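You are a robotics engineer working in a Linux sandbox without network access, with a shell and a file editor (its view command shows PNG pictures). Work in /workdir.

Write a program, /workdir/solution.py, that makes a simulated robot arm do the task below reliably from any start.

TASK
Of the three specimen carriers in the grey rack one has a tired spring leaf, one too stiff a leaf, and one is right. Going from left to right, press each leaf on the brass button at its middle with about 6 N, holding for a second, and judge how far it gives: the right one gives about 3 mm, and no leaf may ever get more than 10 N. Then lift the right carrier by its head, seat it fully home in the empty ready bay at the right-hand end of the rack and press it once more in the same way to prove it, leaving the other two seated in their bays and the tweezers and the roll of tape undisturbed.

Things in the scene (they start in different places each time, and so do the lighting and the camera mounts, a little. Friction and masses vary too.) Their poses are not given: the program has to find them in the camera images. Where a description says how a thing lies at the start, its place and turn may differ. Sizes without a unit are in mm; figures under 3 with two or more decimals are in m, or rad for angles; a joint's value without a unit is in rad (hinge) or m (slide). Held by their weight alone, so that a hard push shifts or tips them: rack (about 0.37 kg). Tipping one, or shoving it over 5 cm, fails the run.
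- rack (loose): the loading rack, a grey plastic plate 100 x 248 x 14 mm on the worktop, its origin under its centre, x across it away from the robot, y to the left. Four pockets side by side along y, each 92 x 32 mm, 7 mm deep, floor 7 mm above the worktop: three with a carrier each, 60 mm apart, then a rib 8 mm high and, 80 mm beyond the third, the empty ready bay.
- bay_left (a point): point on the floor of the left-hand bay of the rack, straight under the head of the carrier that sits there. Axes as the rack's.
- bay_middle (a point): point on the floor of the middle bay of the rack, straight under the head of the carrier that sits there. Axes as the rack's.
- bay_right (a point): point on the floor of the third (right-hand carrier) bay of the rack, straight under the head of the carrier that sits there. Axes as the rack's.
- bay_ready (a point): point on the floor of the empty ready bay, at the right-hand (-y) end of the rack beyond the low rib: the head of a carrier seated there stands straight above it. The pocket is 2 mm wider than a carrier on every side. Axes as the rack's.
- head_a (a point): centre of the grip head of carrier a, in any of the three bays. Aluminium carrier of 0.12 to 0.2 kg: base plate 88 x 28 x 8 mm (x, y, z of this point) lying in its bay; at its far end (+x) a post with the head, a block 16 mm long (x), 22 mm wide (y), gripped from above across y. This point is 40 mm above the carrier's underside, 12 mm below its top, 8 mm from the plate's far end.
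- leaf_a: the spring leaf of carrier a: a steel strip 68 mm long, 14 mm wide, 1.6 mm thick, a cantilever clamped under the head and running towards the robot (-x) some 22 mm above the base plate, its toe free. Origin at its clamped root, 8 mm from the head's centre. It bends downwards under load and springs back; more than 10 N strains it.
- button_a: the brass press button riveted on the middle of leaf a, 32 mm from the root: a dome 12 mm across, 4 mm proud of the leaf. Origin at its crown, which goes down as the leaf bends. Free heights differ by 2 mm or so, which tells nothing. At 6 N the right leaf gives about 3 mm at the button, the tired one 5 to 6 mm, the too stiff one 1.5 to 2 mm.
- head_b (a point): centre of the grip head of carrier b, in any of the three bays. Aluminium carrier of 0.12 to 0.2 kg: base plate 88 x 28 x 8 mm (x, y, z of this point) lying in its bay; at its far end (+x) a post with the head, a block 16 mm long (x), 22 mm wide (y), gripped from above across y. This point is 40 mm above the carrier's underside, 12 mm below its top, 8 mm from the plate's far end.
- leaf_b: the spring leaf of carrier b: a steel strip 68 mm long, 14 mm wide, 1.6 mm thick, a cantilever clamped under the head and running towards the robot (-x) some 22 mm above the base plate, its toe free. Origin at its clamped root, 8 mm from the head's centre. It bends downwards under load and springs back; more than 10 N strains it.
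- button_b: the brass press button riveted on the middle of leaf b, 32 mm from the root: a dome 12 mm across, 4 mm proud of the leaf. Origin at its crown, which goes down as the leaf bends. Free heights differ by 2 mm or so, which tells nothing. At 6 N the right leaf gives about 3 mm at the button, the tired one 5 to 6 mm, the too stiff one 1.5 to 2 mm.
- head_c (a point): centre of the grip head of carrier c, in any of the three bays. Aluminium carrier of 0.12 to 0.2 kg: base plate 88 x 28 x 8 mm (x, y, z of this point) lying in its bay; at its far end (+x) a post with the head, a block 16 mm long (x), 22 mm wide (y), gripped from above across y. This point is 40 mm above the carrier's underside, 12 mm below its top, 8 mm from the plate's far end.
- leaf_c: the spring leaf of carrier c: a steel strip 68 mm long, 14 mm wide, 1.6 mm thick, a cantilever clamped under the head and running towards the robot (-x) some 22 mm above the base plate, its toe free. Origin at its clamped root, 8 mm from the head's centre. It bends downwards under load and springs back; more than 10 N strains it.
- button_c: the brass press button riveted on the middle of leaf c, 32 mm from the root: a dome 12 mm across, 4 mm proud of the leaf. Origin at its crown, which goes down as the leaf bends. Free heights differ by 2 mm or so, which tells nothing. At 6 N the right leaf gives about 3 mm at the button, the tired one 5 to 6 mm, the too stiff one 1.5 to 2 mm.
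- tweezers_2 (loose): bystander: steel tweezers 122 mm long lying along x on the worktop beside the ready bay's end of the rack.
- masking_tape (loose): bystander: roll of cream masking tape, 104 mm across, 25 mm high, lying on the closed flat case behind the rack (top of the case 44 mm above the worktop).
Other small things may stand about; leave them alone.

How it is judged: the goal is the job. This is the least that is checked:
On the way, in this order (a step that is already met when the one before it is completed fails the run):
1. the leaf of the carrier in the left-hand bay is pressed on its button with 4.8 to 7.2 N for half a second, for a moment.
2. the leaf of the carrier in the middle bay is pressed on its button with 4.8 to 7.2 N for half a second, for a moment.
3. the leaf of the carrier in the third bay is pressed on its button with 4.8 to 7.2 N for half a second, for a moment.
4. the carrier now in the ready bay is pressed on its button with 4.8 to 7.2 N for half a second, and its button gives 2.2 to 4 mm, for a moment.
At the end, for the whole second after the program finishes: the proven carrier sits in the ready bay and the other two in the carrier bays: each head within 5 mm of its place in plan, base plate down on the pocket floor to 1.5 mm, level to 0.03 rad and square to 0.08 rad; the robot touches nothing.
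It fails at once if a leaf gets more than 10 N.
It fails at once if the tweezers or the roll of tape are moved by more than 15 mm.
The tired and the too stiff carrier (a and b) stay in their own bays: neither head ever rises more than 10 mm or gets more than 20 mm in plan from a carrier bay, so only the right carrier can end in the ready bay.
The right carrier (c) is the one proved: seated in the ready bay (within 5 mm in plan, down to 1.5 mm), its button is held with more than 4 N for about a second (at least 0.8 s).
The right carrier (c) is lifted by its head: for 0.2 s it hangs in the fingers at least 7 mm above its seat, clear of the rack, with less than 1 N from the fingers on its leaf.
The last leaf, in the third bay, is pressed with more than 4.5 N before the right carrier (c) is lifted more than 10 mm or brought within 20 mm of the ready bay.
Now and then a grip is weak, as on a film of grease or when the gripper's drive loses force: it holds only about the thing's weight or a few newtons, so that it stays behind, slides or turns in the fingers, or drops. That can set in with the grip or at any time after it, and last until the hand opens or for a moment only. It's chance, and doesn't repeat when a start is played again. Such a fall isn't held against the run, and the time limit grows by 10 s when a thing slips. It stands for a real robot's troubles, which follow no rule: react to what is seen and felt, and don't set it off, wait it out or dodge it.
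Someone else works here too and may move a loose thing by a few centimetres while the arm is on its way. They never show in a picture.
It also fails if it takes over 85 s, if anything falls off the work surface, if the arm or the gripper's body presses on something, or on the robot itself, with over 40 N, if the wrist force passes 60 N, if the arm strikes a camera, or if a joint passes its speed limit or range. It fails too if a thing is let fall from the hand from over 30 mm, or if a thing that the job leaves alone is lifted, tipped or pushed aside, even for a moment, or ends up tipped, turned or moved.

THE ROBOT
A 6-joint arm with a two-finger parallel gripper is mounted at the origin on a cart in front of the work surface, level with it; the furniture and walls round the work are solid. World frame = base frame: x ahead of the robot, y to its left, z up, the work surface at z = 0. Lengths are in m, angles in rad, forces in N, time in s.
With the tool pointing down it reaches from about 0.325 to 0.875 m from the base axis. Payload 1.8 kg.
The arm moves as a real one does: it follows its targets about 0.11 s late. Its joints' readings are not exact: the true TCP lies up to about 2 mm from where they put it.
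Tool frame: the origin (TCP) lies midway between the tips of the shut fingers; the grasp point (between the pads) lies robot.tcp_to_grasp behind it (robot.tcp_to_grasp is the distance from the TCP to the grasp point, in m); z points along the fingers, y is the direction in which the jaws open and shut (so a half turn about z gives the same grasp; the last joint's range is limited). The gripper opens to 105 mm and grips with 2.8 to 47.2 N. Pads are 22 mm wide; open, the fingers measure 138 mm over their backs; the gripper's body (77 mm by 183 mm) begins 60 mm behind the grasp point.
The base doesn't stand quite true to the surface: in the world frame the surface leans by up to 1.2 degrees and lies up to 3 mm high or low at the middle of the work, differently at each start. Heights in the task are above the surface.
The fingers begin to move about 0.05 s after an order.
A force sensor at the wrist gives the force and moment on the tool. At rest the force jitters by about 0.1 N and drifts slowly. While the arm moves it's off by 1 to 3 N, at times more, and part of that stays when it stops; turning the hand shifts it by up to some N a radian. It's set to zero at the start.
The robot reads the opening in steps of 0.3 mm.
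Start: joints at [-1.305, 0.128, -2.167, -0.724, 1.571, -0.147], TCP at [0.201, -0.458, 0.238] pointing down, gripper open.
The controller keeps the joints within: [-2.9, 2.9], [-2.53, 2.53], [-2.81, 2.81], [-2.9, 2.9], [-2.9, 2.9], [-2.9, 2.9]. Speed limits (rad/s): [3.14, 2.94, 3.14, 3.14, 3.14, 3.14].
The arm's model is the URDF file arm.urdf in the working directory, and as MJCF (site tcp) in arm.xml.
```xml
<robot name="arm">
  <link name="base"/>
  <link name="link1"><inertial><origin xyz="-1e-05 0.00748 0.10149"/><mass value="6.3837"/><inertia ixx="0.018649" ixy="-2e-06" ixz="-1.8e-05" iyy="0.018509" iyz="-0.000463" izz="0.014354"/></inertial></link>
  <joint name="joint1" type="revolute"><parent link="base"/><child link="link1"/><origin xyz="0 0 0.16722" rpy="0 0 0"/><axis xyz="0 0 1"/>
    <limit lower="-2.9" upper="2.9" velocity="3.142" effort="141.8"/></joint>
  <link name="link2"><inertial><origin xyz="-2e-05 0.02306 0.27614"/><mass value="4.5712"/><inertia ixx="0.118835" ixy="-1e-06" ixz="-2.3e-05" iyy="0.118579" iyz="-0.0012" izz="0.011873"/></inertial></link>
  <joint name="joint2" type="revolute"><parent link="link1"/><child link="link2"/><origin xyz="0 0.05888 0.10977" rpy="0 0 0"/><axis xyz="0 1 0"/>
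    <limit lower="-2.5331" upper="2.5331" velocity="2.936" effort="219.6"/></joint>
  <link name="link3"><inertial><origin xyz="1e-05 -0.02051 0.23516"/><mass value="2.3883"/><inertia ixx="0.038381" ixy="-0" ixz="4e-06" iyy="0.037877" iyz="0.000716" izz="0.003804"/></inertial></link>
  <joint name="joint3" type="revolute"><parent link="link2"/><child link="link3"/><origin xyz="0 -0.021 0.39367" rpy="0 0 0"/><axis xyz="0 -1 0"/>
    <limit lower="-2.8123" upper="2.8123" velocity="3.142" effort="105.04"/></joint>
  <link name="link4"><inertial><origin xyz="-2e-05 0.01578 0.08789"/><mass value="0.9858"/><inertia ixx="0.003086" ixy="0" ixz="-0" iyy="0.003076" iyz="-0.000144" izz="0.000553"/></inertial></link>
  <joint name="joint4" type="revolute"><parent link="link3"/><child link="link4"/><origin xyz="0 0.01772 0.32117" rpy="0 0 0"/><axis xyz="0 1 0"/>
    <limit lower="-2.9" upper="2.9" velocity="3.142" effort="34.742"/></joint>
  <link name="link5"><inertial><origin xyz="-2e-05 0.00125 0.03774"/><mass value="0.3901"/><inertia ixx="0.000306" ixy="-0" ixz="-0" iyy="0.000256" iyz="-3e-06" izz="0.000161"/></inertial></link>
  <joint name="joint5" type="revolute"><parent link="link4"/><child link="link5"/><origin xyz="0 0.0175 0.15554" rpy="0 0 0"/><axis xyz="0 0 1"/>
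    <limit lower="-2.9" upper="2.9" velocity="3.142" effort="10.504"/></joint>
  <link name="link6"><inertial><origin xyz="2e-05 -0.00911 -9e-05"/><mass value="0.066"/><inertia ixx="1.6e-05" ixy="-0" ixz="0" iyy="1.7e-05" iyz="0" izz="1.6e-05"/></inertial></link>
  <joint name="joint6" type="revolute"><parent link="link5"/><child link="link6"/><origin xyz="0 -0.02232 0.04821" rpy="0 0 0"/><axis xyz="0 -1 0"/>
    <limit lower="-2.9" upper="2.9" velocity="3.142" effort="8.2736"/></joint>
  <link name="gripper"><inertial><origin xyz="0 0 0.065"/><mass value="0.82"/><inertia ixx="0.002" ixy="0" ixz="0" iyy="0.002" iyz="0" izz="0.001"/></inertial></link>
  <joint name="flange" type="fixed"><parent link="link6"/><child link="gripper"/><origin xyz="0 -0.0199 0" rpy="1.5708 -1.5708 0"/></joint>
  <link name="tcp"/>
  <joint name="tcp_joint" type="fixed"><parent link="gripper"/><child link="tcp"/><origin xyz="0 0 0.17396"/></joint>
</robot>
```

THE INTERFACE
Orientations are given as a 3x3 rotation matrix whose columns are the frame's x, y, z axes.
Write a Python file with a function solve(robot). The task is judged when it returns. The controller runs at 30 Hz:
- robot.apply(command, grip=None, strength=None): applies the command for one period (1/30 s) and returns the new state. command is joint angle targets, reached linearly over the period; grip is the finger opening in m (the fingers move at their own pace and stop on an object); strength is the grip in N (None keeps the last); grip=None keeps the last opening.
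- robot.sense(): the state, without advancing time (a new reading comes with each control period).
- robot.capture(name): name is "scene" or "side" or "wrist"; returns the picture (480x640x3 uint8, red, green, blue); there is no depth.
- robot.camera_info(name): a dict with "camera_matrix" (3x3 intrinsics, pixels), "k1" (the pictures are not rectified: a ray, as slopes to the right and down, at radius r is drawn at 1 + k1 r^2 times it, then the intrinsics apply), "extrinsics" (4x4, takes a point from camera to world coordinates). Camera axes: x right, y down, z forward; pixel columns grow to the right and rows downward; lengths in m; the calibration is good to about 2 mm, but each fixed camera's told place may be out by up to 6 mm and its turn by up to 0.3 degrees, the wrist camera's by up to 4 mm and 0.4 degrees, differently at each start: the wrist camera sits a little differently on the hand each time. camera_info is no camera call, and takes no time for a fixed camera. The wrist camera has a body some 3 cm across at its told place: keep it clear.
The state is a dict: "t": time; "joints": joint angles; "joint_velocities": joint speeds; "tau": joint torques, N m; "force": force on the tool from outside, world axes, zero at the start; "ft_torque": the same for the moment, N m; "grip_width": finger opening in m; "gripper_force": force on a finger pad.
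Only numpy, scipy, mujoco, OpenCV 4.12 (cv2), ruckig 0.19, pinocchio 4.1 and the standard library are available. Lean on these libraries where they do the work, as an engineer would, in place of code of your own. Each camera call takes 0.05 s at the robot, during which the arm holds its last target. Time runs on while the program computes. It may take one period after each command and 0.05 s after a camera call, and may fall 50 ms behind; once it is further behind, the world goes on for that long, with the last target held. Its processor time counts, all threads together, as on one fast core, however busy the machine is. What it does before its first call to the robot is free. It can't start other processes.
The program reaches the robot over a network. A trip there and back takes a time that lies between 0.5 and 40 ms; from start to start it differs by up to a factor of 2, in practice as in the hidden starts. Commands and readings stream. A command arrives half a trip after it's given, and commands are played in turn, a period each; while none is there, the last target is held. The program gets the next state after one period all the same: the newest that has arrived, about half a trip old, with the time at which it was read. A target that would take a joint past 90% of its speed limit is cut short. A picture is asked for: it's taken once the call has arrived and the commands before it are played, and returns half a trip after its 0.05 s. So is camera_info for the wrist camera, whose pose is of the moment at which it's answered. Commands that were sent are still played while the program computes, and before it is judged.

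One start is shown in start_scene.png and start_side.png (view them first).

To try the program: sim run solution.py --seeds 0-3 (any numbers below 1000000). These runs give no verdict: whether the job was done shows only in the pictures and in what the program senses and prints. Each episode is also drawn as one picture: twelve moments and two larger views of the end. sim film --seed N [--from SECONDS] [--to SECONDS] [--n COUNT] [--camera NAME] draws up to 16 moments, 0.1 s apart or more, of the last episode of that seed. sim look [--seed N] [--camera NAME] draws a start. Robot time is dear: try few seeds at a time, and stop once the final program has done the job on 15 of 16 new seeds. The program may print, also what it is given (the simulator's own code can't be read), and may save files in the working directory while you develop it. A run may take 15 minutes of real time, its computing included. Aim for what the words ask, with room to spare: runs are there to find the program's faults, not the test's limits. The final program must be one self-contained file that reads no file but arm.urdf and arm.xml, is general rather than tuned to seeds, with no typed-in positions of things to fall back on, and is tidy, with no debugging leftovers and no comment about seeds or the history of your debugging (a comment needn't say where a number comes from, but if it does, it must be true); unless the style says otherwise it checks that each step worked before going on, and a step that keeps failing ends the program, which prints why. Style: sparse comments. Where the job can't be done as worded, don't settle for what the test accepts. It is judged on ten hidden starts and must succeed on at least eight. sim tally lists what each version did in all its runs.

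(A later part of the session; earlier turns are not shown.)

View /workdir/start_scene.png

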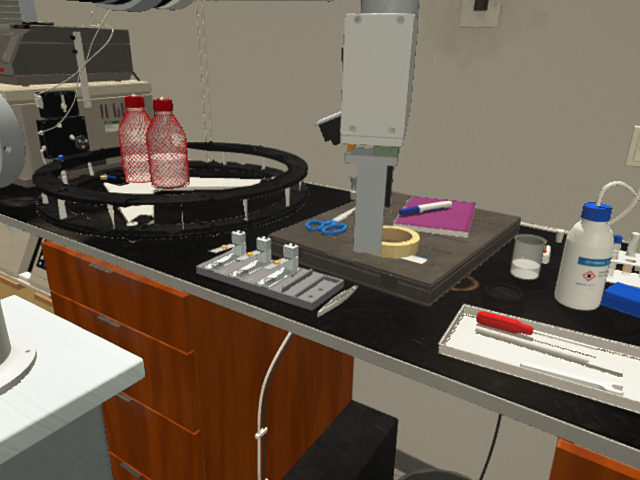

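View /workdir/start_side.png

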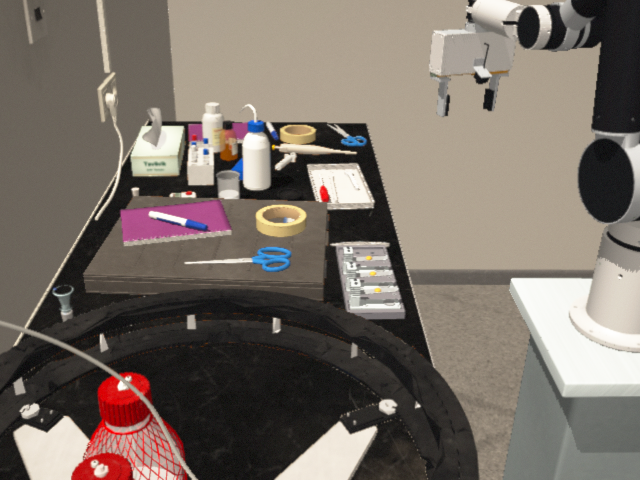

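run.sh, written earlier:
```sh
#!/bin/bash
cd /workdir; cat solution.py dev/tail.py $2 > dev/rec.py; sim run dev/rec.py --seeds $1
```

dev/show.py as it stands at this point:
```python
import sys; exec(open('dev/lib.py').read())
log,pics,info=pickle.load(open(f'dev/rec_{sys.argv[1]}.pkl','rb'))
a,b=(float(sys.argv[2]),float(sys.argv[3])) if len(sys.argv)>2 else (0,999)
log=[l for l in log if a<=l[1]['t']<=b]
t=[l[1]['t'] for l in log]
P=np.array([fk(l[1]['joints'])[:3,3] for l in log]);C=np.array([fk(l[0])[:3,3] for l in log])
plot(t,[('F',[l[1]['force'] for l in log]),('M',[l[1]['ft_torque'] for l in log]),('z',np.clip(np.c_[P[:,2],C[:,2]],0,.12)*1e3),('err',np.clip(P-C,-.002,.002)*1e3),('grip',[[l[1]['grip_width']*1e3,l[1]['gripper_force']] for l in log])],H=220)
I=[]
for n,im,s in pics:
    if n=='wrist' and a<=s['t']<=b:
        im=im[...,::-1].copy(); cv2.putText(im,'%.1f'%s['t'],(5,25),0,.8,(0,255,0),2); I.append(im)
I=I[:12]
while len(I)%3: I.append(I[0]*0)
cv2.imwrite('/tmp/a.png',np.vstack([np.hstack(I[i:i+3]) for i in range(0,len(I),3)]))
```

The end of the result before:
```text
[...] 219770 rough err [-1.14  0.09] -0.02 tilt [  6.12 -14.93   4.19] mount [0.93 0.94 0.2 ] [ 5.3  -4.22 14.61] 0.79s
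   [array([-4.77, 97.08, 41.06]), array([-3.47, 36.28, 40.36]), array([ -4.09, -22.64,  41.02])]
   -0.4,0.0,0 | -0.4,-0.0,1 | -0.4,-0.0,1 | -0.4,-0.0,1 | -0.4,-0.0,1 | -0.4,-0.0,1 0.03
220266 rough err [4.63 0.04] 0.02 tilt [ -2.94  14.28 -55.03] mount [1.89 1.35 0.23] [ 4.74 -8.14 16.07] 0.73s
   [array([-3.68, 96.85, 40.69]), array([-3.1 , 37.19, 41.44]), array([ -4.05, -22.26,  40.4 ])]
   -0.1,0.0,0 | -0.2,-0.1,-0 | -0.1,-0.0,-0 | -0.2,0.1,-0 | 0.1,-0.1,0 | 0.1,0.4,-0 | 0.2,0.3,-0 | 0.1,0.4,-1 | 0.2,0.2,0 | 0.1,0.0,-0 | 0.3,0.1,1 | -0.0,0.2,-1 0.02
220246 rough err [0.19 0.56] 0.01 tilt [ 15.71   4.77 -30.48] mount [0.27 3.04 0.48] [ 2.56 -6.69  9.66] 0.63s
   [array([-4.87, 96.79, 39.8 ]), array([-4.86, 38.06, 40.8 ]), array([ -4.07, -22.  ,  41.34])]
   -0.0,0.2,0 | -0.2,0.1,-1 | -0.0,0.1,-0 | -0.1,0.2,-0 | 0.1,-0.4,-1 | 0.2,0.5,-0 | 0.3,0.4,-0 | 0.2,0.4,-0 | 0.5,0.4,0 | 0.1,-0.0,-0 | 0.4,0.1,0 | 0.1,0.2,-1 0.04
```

```bash
cd /workdir; dev/run.sh 2-3 | grep -v drawn; dev/run.sh 6-9 | grep -v drawn
```

```text
seed 2: ran (49.03 s, 1.76 s of it while the program computed)
  peaks (forces smoothed over 0.04 s; joint_speed as a share of its limit): {'wrist_N': 6.46, 'joint_speed': 0.63}
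  printed:
    [6.8]    BA [ 1.2 -2.  -0.6  4.5 -9.4  7.6] rms 0.88 p85 0.29 n 182
    [6.8]    BA [ 1.2 -1.9 -0.6  4.6 -9.2  7.7] rms 0.51 p85 0.28 n 184
    [6.8]    BA [ 1.2 -1.9 -0.6  4.7 -9.2  8. ] rms 0.36 p85 0.27 n 182
    [13.5]    contact 0.28 peak 6.15 dur 4.2
    [14.1] left bay: gives 3.35 mm, held at 5.9 N
    [20.2]    contact -0.71 peak 6.07 dur 3.8
    [20.8] middle bay: gives 5.68 mm, held at 5.8 N
    [26.4]    contact -1.03 peak 6.05 dur 3.3
    [27.0] third bay: gives 2.00 mm, held at 5.8 N
    [27.0] the right carrier is in the left bay
    [29.2]    carrier [34.4 97.9 46.1] [0.016 0.004 0.002]
    [32.3]    first [-0.1 -0.3 -0.4] [ 0.     0.001 -0.005]
    [33.2]    shifts {'head_screw': array([0., 0.]), 'button': array([0.3])}
    [35.3]    shifts {'head_screw': array([0., 0.]), 'button': array([0.6])}
    [38.1]    left 0.2 push 8.2
    [41.2]    carrier [  35.5 -103.7   46.3] [0.015 0.01  0.001]
    [46.8]    contact 0.40 peak 6.03 dur 3.3
    [47.4] ready bay: gives 3.32 mm, held at 5.8 N
    [47.4] done: the right carrier is seated in the ready bay and proven
    rec 223067
seed 3: ran (49.1 s, 1.31 s of it while the program computed)
  peaks (forces smoothed over 0.04 s; joint_speed as a share of its limit): {'wrist_N': 6.23, 'joint_speed': 0.63}
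  printed:
    [6.2]    BA [ 0.5  0.6  0.2  4.5 -2.8 14.9] rms 0.93 p85 0.27 n 166
    [6.2]    BA [ 0.7  0.7  0.1  4.6 -3.3 14.5] rms 0.64 p85 0.30 n 177
    [6.2]    BA [ 0.8  0.7  0.2  4.7 -3.7 14.7] rms 0.33 p85 0.29 n 174
    [13.3]    contact -1.97 peak 6.07 dur 4.7
    [13.9] left bay: gives 3.37 mm, held at 5.8 N
    [19.5]    contact -0.85 peak 6.04 dur 3.2
    [20.0] middle bay: gives 1.98 mm, held at 5.8 N
    [25.9]    contact -0.43 peak 6.05 dur 3.8
    [26.5] third bay: gives 5.63 mm, held at 5.8 N
    [26.5] the right carrier is in the left bay
    [28.7]    carrier [34.6 97.6 46.6] [-0.008  0.003 -0.006]
    [32.1]    first [-0.2 -0.2 -0.3] [ 0.     0.005 -0.004]
    [33.0]    shifts {'head_screw': array([0., 0.]), 'button': array([0.1])}
    [35.0]    shifts {'head_screw': array([0. , 0.1]), 'button': array([0.1])}
    [37.9]    left 0.3 push 7.0
    [41.2]    carrier [  36.6 -104.    46.6] [-0.012  0.005 -0.002]
    [47.0]    contact 0.38 peak 6.09 dur 3.3
    [47.5] ready bay: gives 3.34 mm, held at 5.8 N
    [47.5] done: the right carrier is seated in the ready bay and proven
    rec 223028
2 run
seed 6: ran (50.15 s, 1.13 s of it while the program computed)
  peaks (forces smoothed over 0.04 s; joint_speed as a share of its limit): {'wrist_N': 6.74, 'joint_speed': 0.63}
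  printed:
    [6.8]    BA [ 0.2  0.9  0.5  6.4 -5.9 13.2] rms 1.26 p85 0.30 n 193
    [6.8]    BA [ 0.2  0.9  0.4  6.2 -5.9 13.4] rms 0.32 p85 0.27 n 191
    [6.8]    BA [ 0.2  0.9  0.4  6.2 -5.8 13.4] rms 0.32 p85 0.27 n 191
    [14.4]    contact -2.51 peak 6.13 dur 4.8
    [15.0] left bay: gives 3.58 mm, held at 5.9 N
    [21.2]    contact -0.86 peak 6.08 dur 3.9
    [21.7] middle bay: gives 5.41 mm, held at 5.9 N
    [27.3]    contact -1.17 peak 6.11 dur 3.3
    [27.9] third bay: gives 2.07 mm, held at 5.8 N
    [27.9] the right carrier is in the left bay
    [30.1]    carrier [35.  98.  46.6] [ 0.003  0.    -0.001]
    [33.5]    first [-0.3 -0.4 -0.5] [ 0.001  0.009 -0.005]
    [34.3]    shifts {'head_screw': array([0., 0.]), 'button': array([0.1])}
    [36.4]    shifts {'head_screw': array([0., 0.]), 'button': array([0.1])}
    [39.3]    left 0.3 push 8.6
    [42.4]    carrier [  35.8 -103.8   46.3] [-0.002  0.003 -0.001]
    [47.9]    contact 0.28 peak 6.10 dur 3.2
    [48.5] ready bay: gives 3.31 mm, held at 5.9 N
    [48.5] done: the right carrier is seated in the ready bay and proven
    rec 223965
seed 7: ran (50.02 s, 1.16 s of it while the program computed)
  peaks (forces smoothed over 0.04 s; joint_speed as a share of its limit): {'wrist_N': 7.2, 'joint_speed': 0.64}
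  printed:
    [7.0]    BA [  3.2   0.6   0.    6.2 -10.3  17. ] rms 0.93 p85 0.29 n 180
    [7.0]    BA [  3.3   0.7   0.    6.4 -10.4  16.9] rms 0.59 p85 0.27 n 184
    [7.0]    BA [  3.3   0.7   0.    6.5 -10.7  17.1] rms 0.26 p85 0.26 n 180
    [13.9]    contact -0.89 peak 6.08 dur 4.3
    [14.4] left bay: gives 3.24 mm, held at 5.8 N
    [20.0]    contact -1.27 peak 6.05 dur 3.3
    [20.6] middle bay: gives 2.05 mm, held at 5.8 N
    [26.6]    contact -0.83 peak 6.06 dur 3.8
    [27.2] third bay: gives 5.33 mm, held at 5.8 N
    [27.2] the right carrier is in the left bay
    [29.5]    carrier [33.7 98.1 46. ] [-0.018  0.006 -0.007]
    [32.8]    first [ 0.  -0.3 -0.3] [ 0.     0.005 -0.002]
    [33.7]    shifts {'head_screw': array([0. , 0.1]), 'button': array([0.])}
    [35.7]    shifts {'head_screw': array([0., 0.]), 'button': array([0.])}
    [38.5]    left 0.1 push 8.5
    [41.6]    carrier [  35.7 -104.    46.6] [-0.015  0.003 -0.002]
    [47.7]    contact -0.08 peak 6.14 dur 3.6
    [48.3] ready bay: gives 3.35 mm, held at 5.9 N
    [48.3] done: the right carrier is seated in the ready bay and proven
    rec 224004
seed 8: ran (61.44 s, 1.51 s of it while the program computed)
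  peaks (forces smoothed over 0.04 s; joint_speed as a share of its limit): {'wrist_N': 12.13, 'joint_speed': 0.64}
  printed:
    [7.2]    BA [  3.4  -0.3  -0.2   4.4 -10.8   7.9] rms 0.88 p85 0.30 n 191
    [7.2]    BA [  3.4  -0.3  -0.2   4.3 -10.9   8. ] rms 0.45 p85 0.30 n 191
    [7.2]    BA [  3.5  -0.3  -0.2   4.5 -11.1   8. ] rms 0.28 p85 0.28 n 189
    [14.5]    contact -1.21 peak 6.07 dur 4.5
    [15.1] left bay: gives 3.50 mm, held at 5.8 N
    [21.6]    contact -0.27 peak 6.14 dur 3.8
    [22.1] middle bay: gives 5.79 mm, held at 5.9 N
    [28.0]    contact -0.86 peak 6.08 dur 3.3
    [28.6] third bay: gives 1.98 mm, held at 5.9 N
    [28.6] the right carrier is in the left bay
    [30.9]    carrier [34.8 97.2 46.4] [0.003 0.004 0.001]
    [34.0]    first [ 0.1 -0.4 -0.2] [ 0.001  0.006 -0.013]
    [34.9]    shifts {'head_screw': array([0.9, 0.8]), 'button': array([6.7])}
    [34.9] the carrier has turned by -0.06 rad and slid by 1.4 mm
    [36.8]    left -0.8 push 5.4
    [37.9] moving the carrier: the grip is too weak
    [41.1]    carrier [36.8 97.2 46.7] [ 0.011  0.003 -0.018]
    [44.2]    first [-0.  -0.4  0.1] [ 0.     0.004 -0.009]
    [45.1]    shifts {'head_screw': array([0., 0.]), 'button': array([0.])}
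    [47.1]    shifts {'head_screw': array([0., 0.]), 'button': array([0.1])}
    [50.0]    left 0.1 push 8.7
    [53.3]    carrier [  35.6 -103.6   46. ] [ 0.003  0.01  -0.006]
    [59.2]    contact 0.90 peak 6.01 dur 3.3
    [59.7] ready bay: gives 3.29 mm, held at 5.9 N
    [59.7] done: the right carrier is seated in the ready bay and proven
    rec 224167
seed 9: ran (48.91 s, 1.19 s of it while the program computed)
  peaks (forces smoothed over 0.04 s; joint_speed as a share of its limit): {'wrist_N': 6.79, 'joint_speed': 0.63}
  printed:
    [6.9]    BA [-0.4  0.8  0.3  1.6 -6.3  8.2] rms 0.93 p85 0.27 n 190
    [6.9]    BA [-0.3  0.8  0.3  1.5 -6.5  7.9] rms 0.51 p85 0.28 n 190
    [6.9]    BA [-0.5  0.8  0.3  1.6 -5.8  8.1] rms 0.25 p85 0.26 n 187
    [14.7]    contact -1.11 peak 6.02 dur 5.0
    [15.2] left bay: gives 5.89 mm, held at 5.8 N
    [20.9]    contact -1.35 peak 6.03 dur 3.4
    [21.5] middle bay: gives 2.00 mm, held at 5.8 N
    [27.4]    contact -0.78 peak 6.08 dur 3.5
    [27.9] third bay: gives 3.32 mm, held at 5.9 N
    [27.9] the right carrier is in the third bay
    [29.7]    carrier [ 34.3 -22.1  46.5] [-0.016  0.007 -0.009]
    [32.6]    first [-0.4 -0.3 -0.2] [-0.     0.008  0.001]
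    [33.6]    shifts {'head_screw': array([0.1, 0.2]), 'button': array([0.1])}
    [35.0]    shifts {'head_screw': array([0.1, 0.3]), 'button': array([0.1])}
    [37.6]    left -0.1 push 8.2
    [40.8]    carrier [  36.7 -103.6   46.4] [-0.019  0.005 -0.   ]
    [46.7]    contact -0.04 peak 6.16 dur 3.3
    [47.2] ready bay: gives 3.14 mm, held at 5.8 N
    [47.2] done: the right carrier is seated in the ready bay and proven
    rec 223942
4 run
```

```bash
cd /workdir; python3 dev/show.py 224167 32 53
```

View /tmp/p.png

View /tmp/a.png

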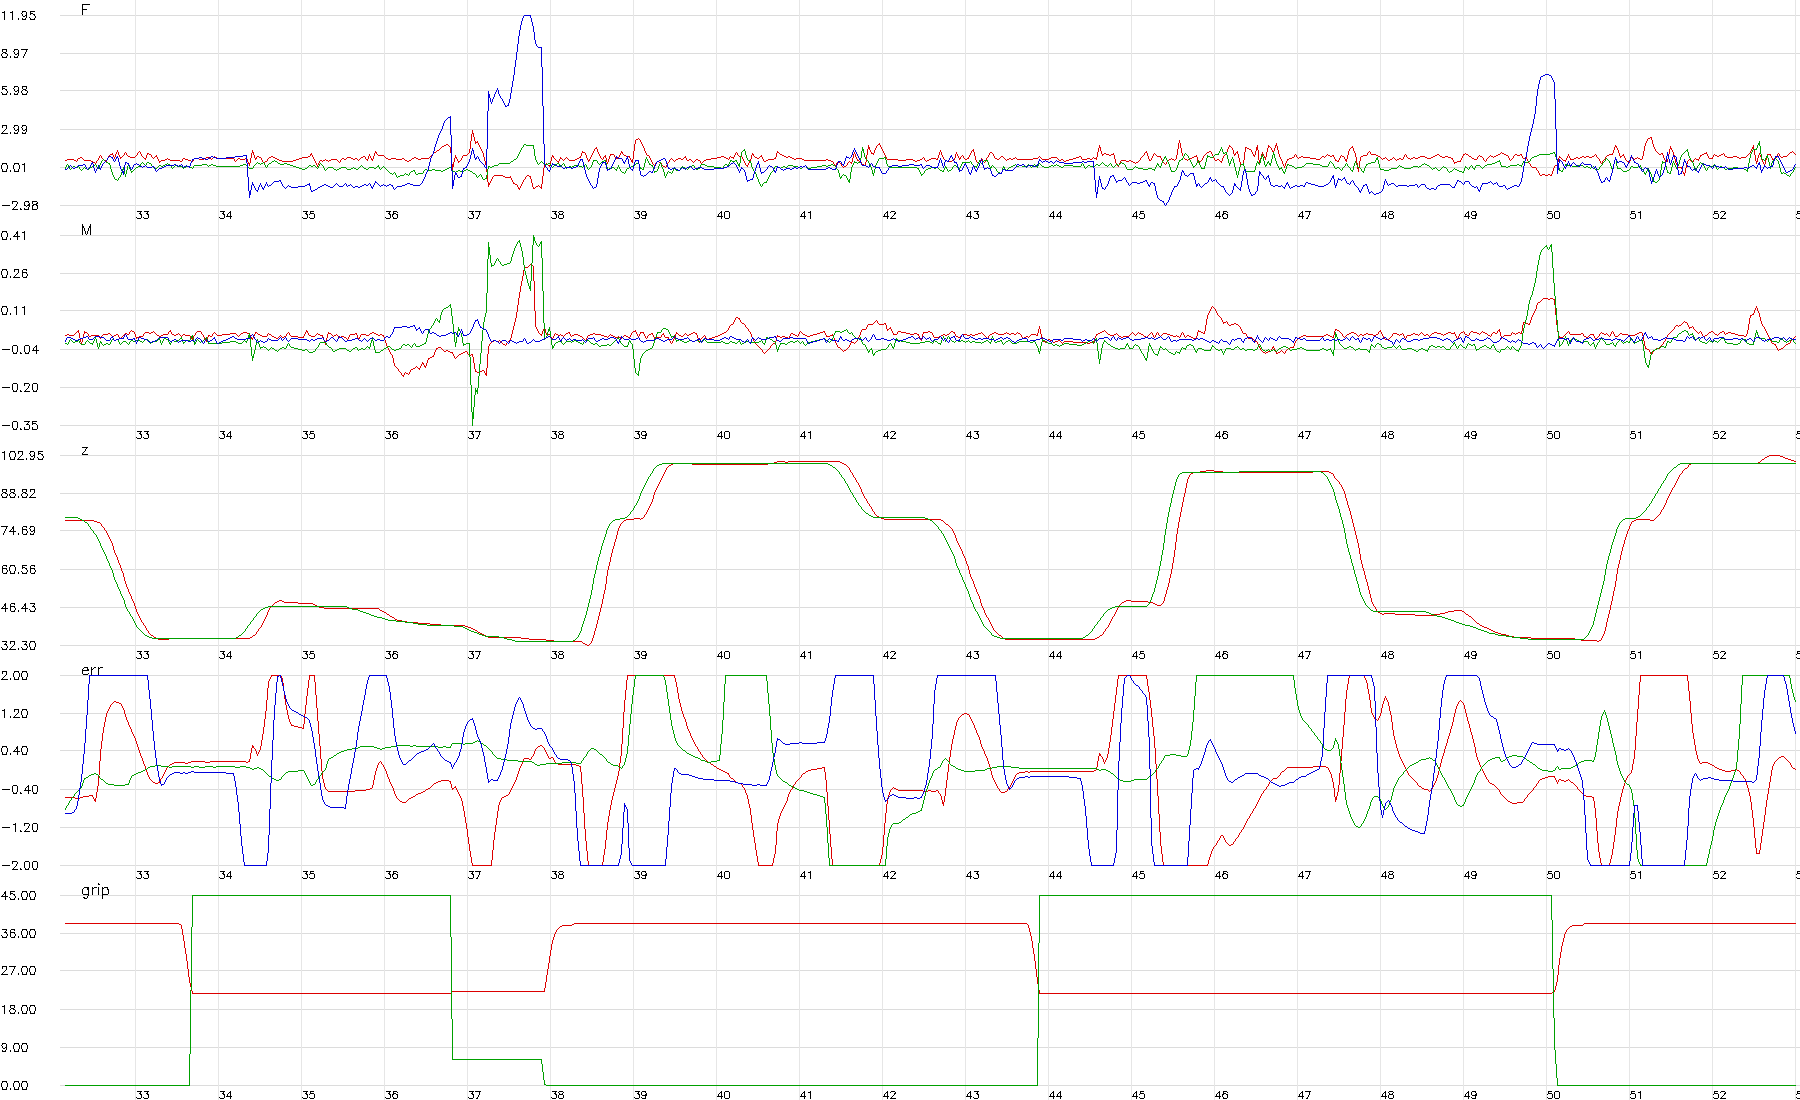

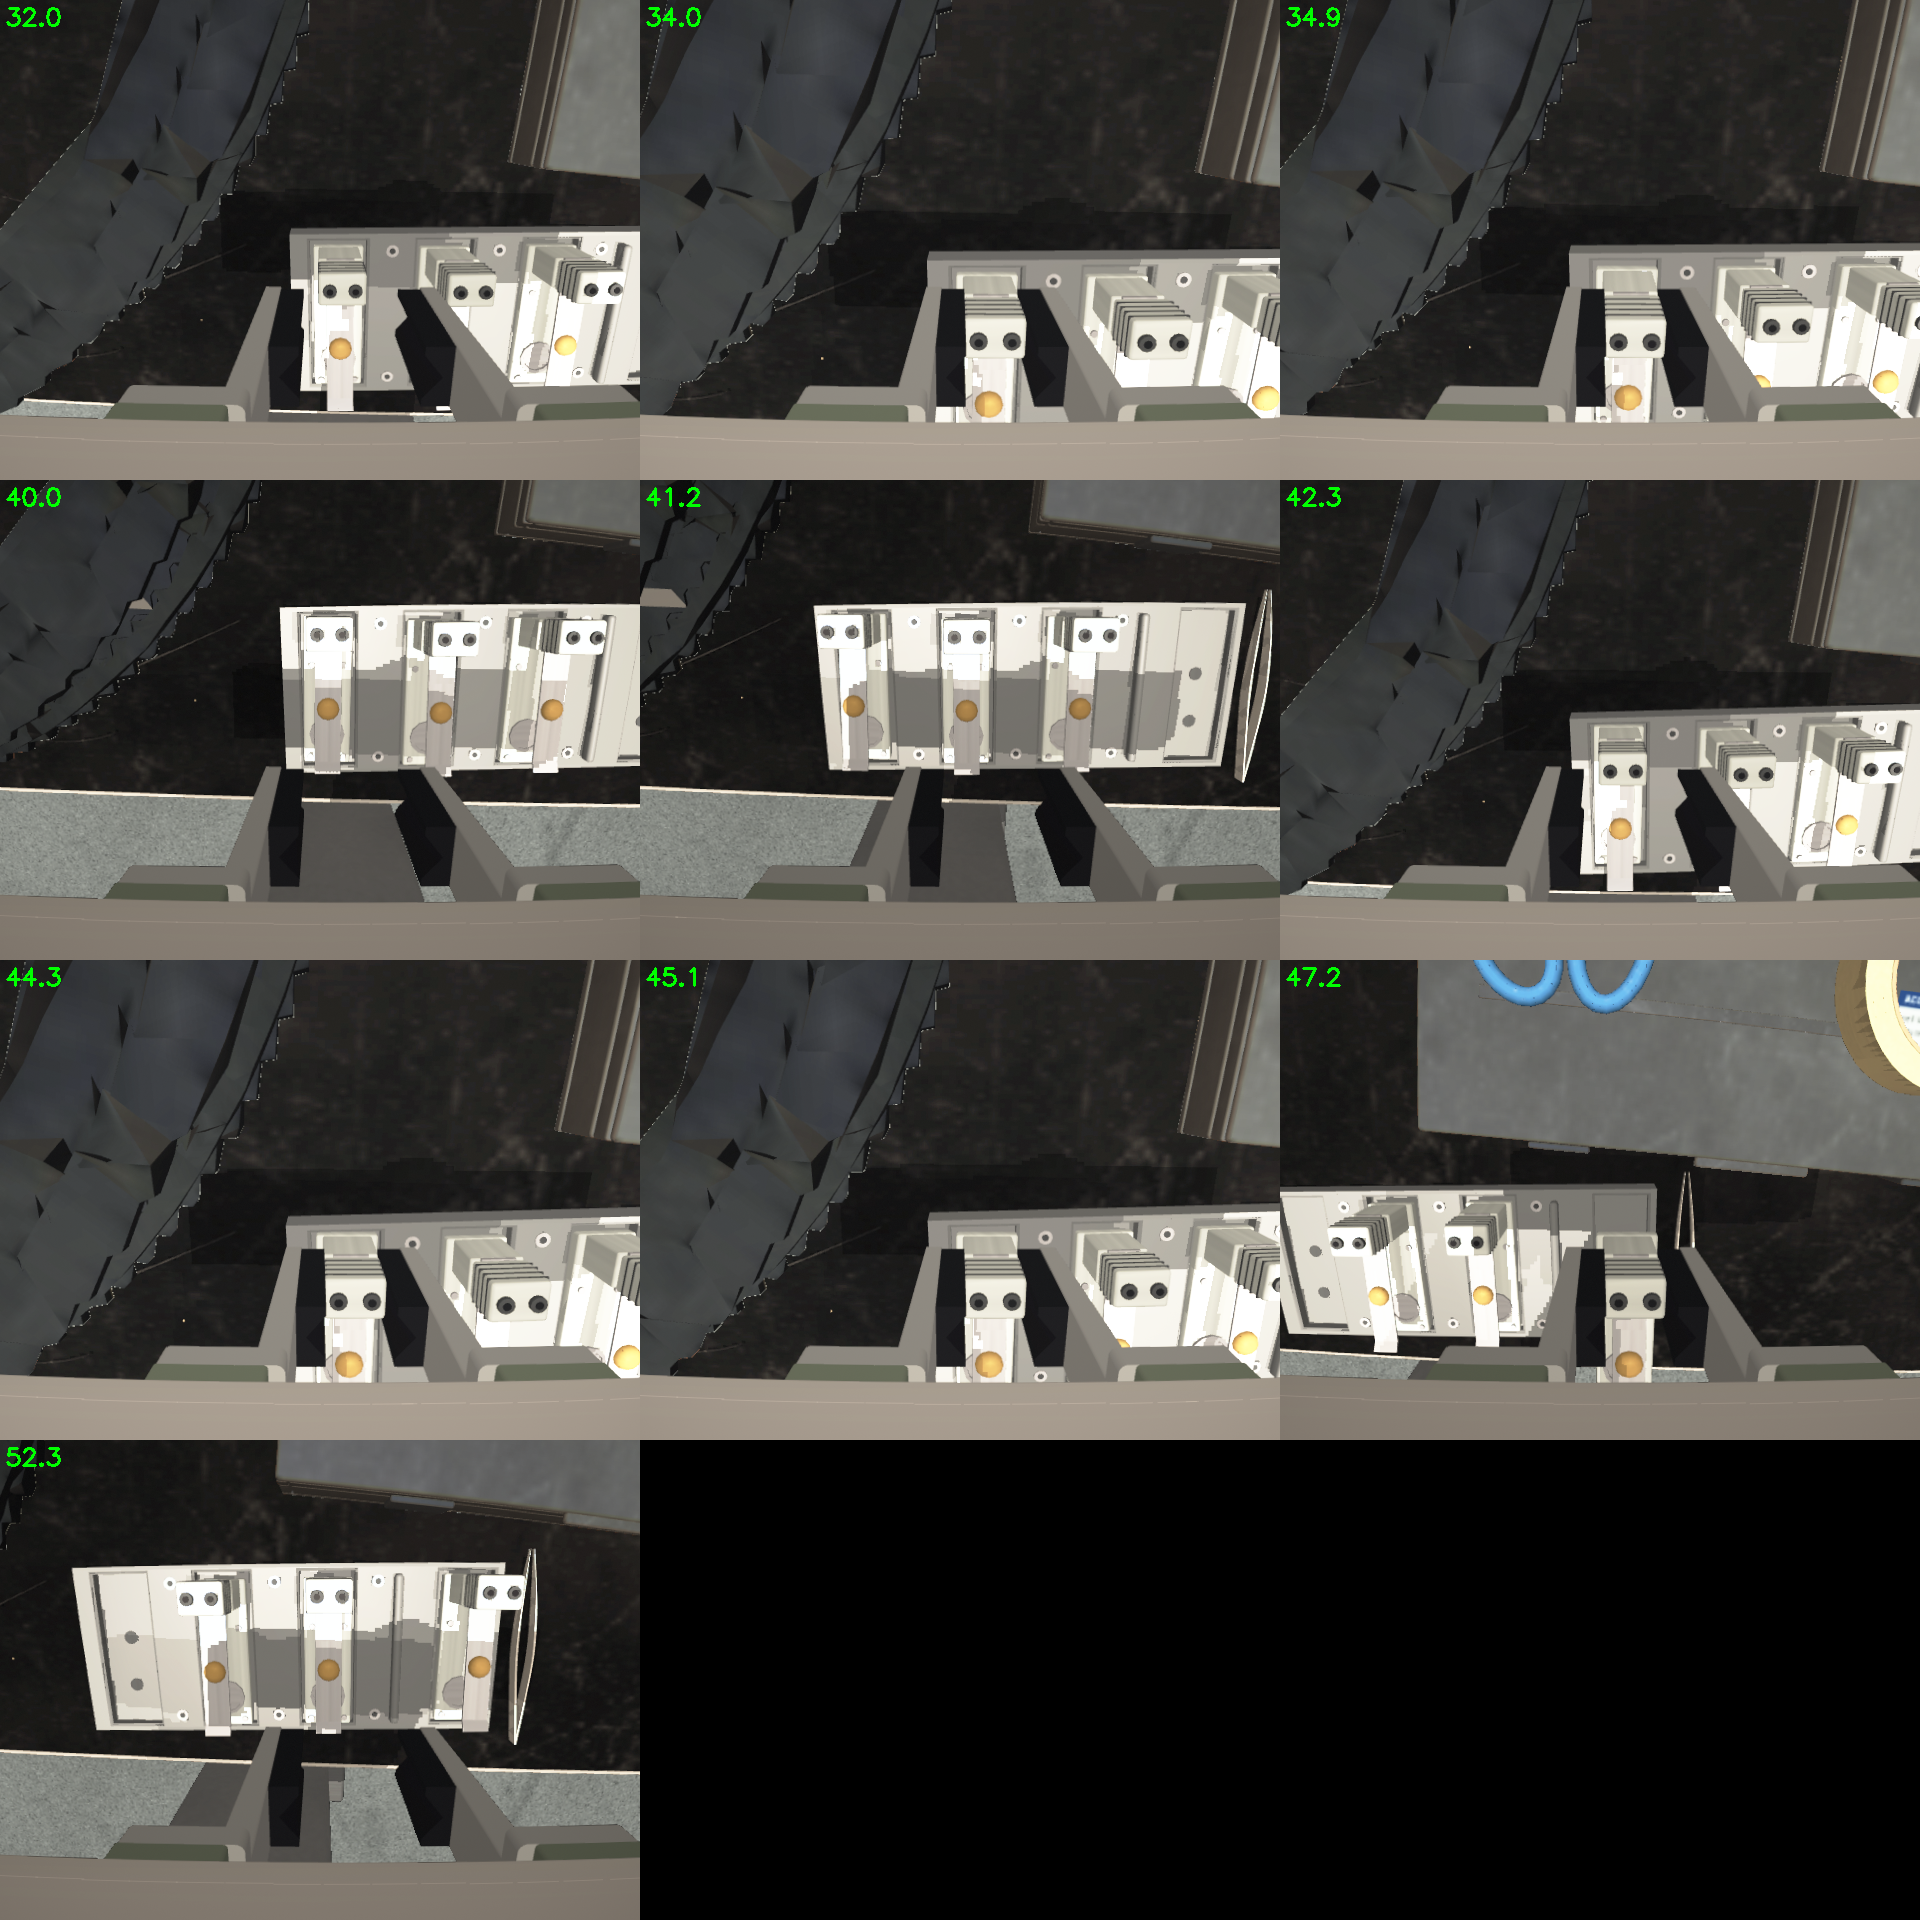

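```bash
cd /workdir; cat > dev/t4.py <<'E'
exec(open('dev/lib.py').read())
import glob
for f in sorted(glob.glob('dev/rec_*.pkl')):
    log,pics,info=pickle.load(open(f,'rb'))
    F=np.array([l[1]['force'] for l in log]); z=np.array([fk(l[1]['joints'])[2,3] for l in log]); w=np.array([l[1]['grip_width'] for l in log])
    on=(F[:,2]>4)&(w<.003); o=[]
    for e in np.flatnonzero(on[:-1]&~on[1:]):
        if on[e-25:e].all():
            z0=F[e+40:e+50].mean(0) if e+50<len(F) else F[-1]
            o.append('%.1f/%.1f lat %.1f dip %.2f'%(F[e-25:e-10,2].mean(),F[e-8:e+1,2].max(),np.linalg.norm((F[e-25:e-10].mean(0)-z0)[:2]),1e3*(z[e-12]-z[e-8:e+1].min())))
    print(f[8:14],' | '.join(o))
log,pics,info=pickle.load(open('dev/rec_224167.pkl','rb'))
X=np.linalg.inv(fk(pics[0][2]['joints']))@info['wrist']['extrinsics']
def R(t,uv):
    p=min(pics,key=lambda p:abs(p[2]['t']-t)); c=dict(info['wrist']); c['extrinsics']=fk(p[2]['joints'])@X; return ray(c,uv)
for A,B in [((32,(114,200)),(40,(142,130))),((32,(190,185)),(34,(152,190))),((32,(114,200)),(34,(58,192)))]:
    (a,u),(b,v)=R(*A),R(*B); s,t=np.linalg.lstsq(np.c_[u,-v],b-a,rcond=None)[0]; print(a+s*u,b+t*v)
print([fk(p[2]['joints'])[:3,3] for p in pics if 33<p[2]['t']<34.5])
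E
python3 dev/t4.py; sim film --seed 8 --from 33 --to 35 --n 2 --camera side; sim film --seed 8 --from 33 --to 35 --n 2 --camera scene
```

```text
218417 6.0/6.1 lat 1.7 dip 0.01 | 5.8/6.0 lat 1.5 dip 0.01 | 5.9/6.1 lat 1.7 dip 0.00 | 6.3/6.4 lat 2.5 dip 0.01
219770 
220168 5.9/6.1 lat 1.5 dip 0.01 | 6.0/6.1 lat 1.4 dip 0.01 | 6.0/6.2 lat 1.2 dip -0.00
220246 6.2/6.3 lat 1.6 dip 0.02 | 5.9/5.9 lat 1.4 dip 0.00 | 6.0/6.2 lat 2.0 dip -0.01 | 5.8/6.1 lat 1.7 dip 0.05
220266 6.1/6.1 lat 1.2 dip 0.01 | 5.9/6.0 lat 1.2 dip 0.01 | 5.9/6.1 lat 1.3 dip 0.01 | 6.0/6.2 lat 1.5 dip 0.00
223028 5.5/5.7 lat 1.1 dip 0.04 | 5.6/5.8 lat 1.2 dip 0.01 | 5.8/5.9 lat 1.3 dip 0.00 | 5.9/6.2 lat 1.4 dip 0.01
223067 5.9/6.0 lat 0.7 dip 0.01 | 6.1/6.1 lat 1.1 dip -0.01 | 5.9/6.1 lat 1.3 dip 0.01 | 5.8/6.0 lat 1.3 dip -0.01
223942 5.7/5.9 lat 2.0 dip 0.00 | 5.8/6.0 lat 1.4 dip 0.01 | 5.7/5.8 lat 2.0 dip 0.01 | 5.6/5.8 lat 1.6 dip 0.01
223965 6.0/6.2 lat 1.0 dip 0.01 | 6.0/6.0 lat 1.0 dip -0.01 | 6.0/6.2 lat 1.2 dip 0.01 | 5.8/5.9 lat 1.0 dip 0.00
224004 5.8/6.0 lat 1.4 dip 0.01 | 5.9/6.0 lat 1.7 dip 0.01 | 5.9/6.0 lat 1.6 dip 0.01 | 5.8/5.9 lat 1.8 dip 0.01
224167 5.9/6.1 lat 1.5 dip 0.01 | 6.0/6.0 lat 1.6 dip 0.01 | 5.9/6.1 lat 1.5 dip 0.01 | 6.0/6.0 lat 1.6 dip 0.00
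[ 0.4746  0.1831 -0.06  ] [ 0.4651  0.1635 -0.0679]
[0.5062 0.0893 0.0626] [0.5112 0.09   0.062 ]
[0.5002 0.1194 0.0681] [0.5104 0.1181 0.0654]
[array([0.4606, 0.0226, 0.0346])]
picture: /workdir/pics/part_0_8.png
picture: /workdir/pics/part_1_8.png
```

View /workdir/pics/part_1_8.png

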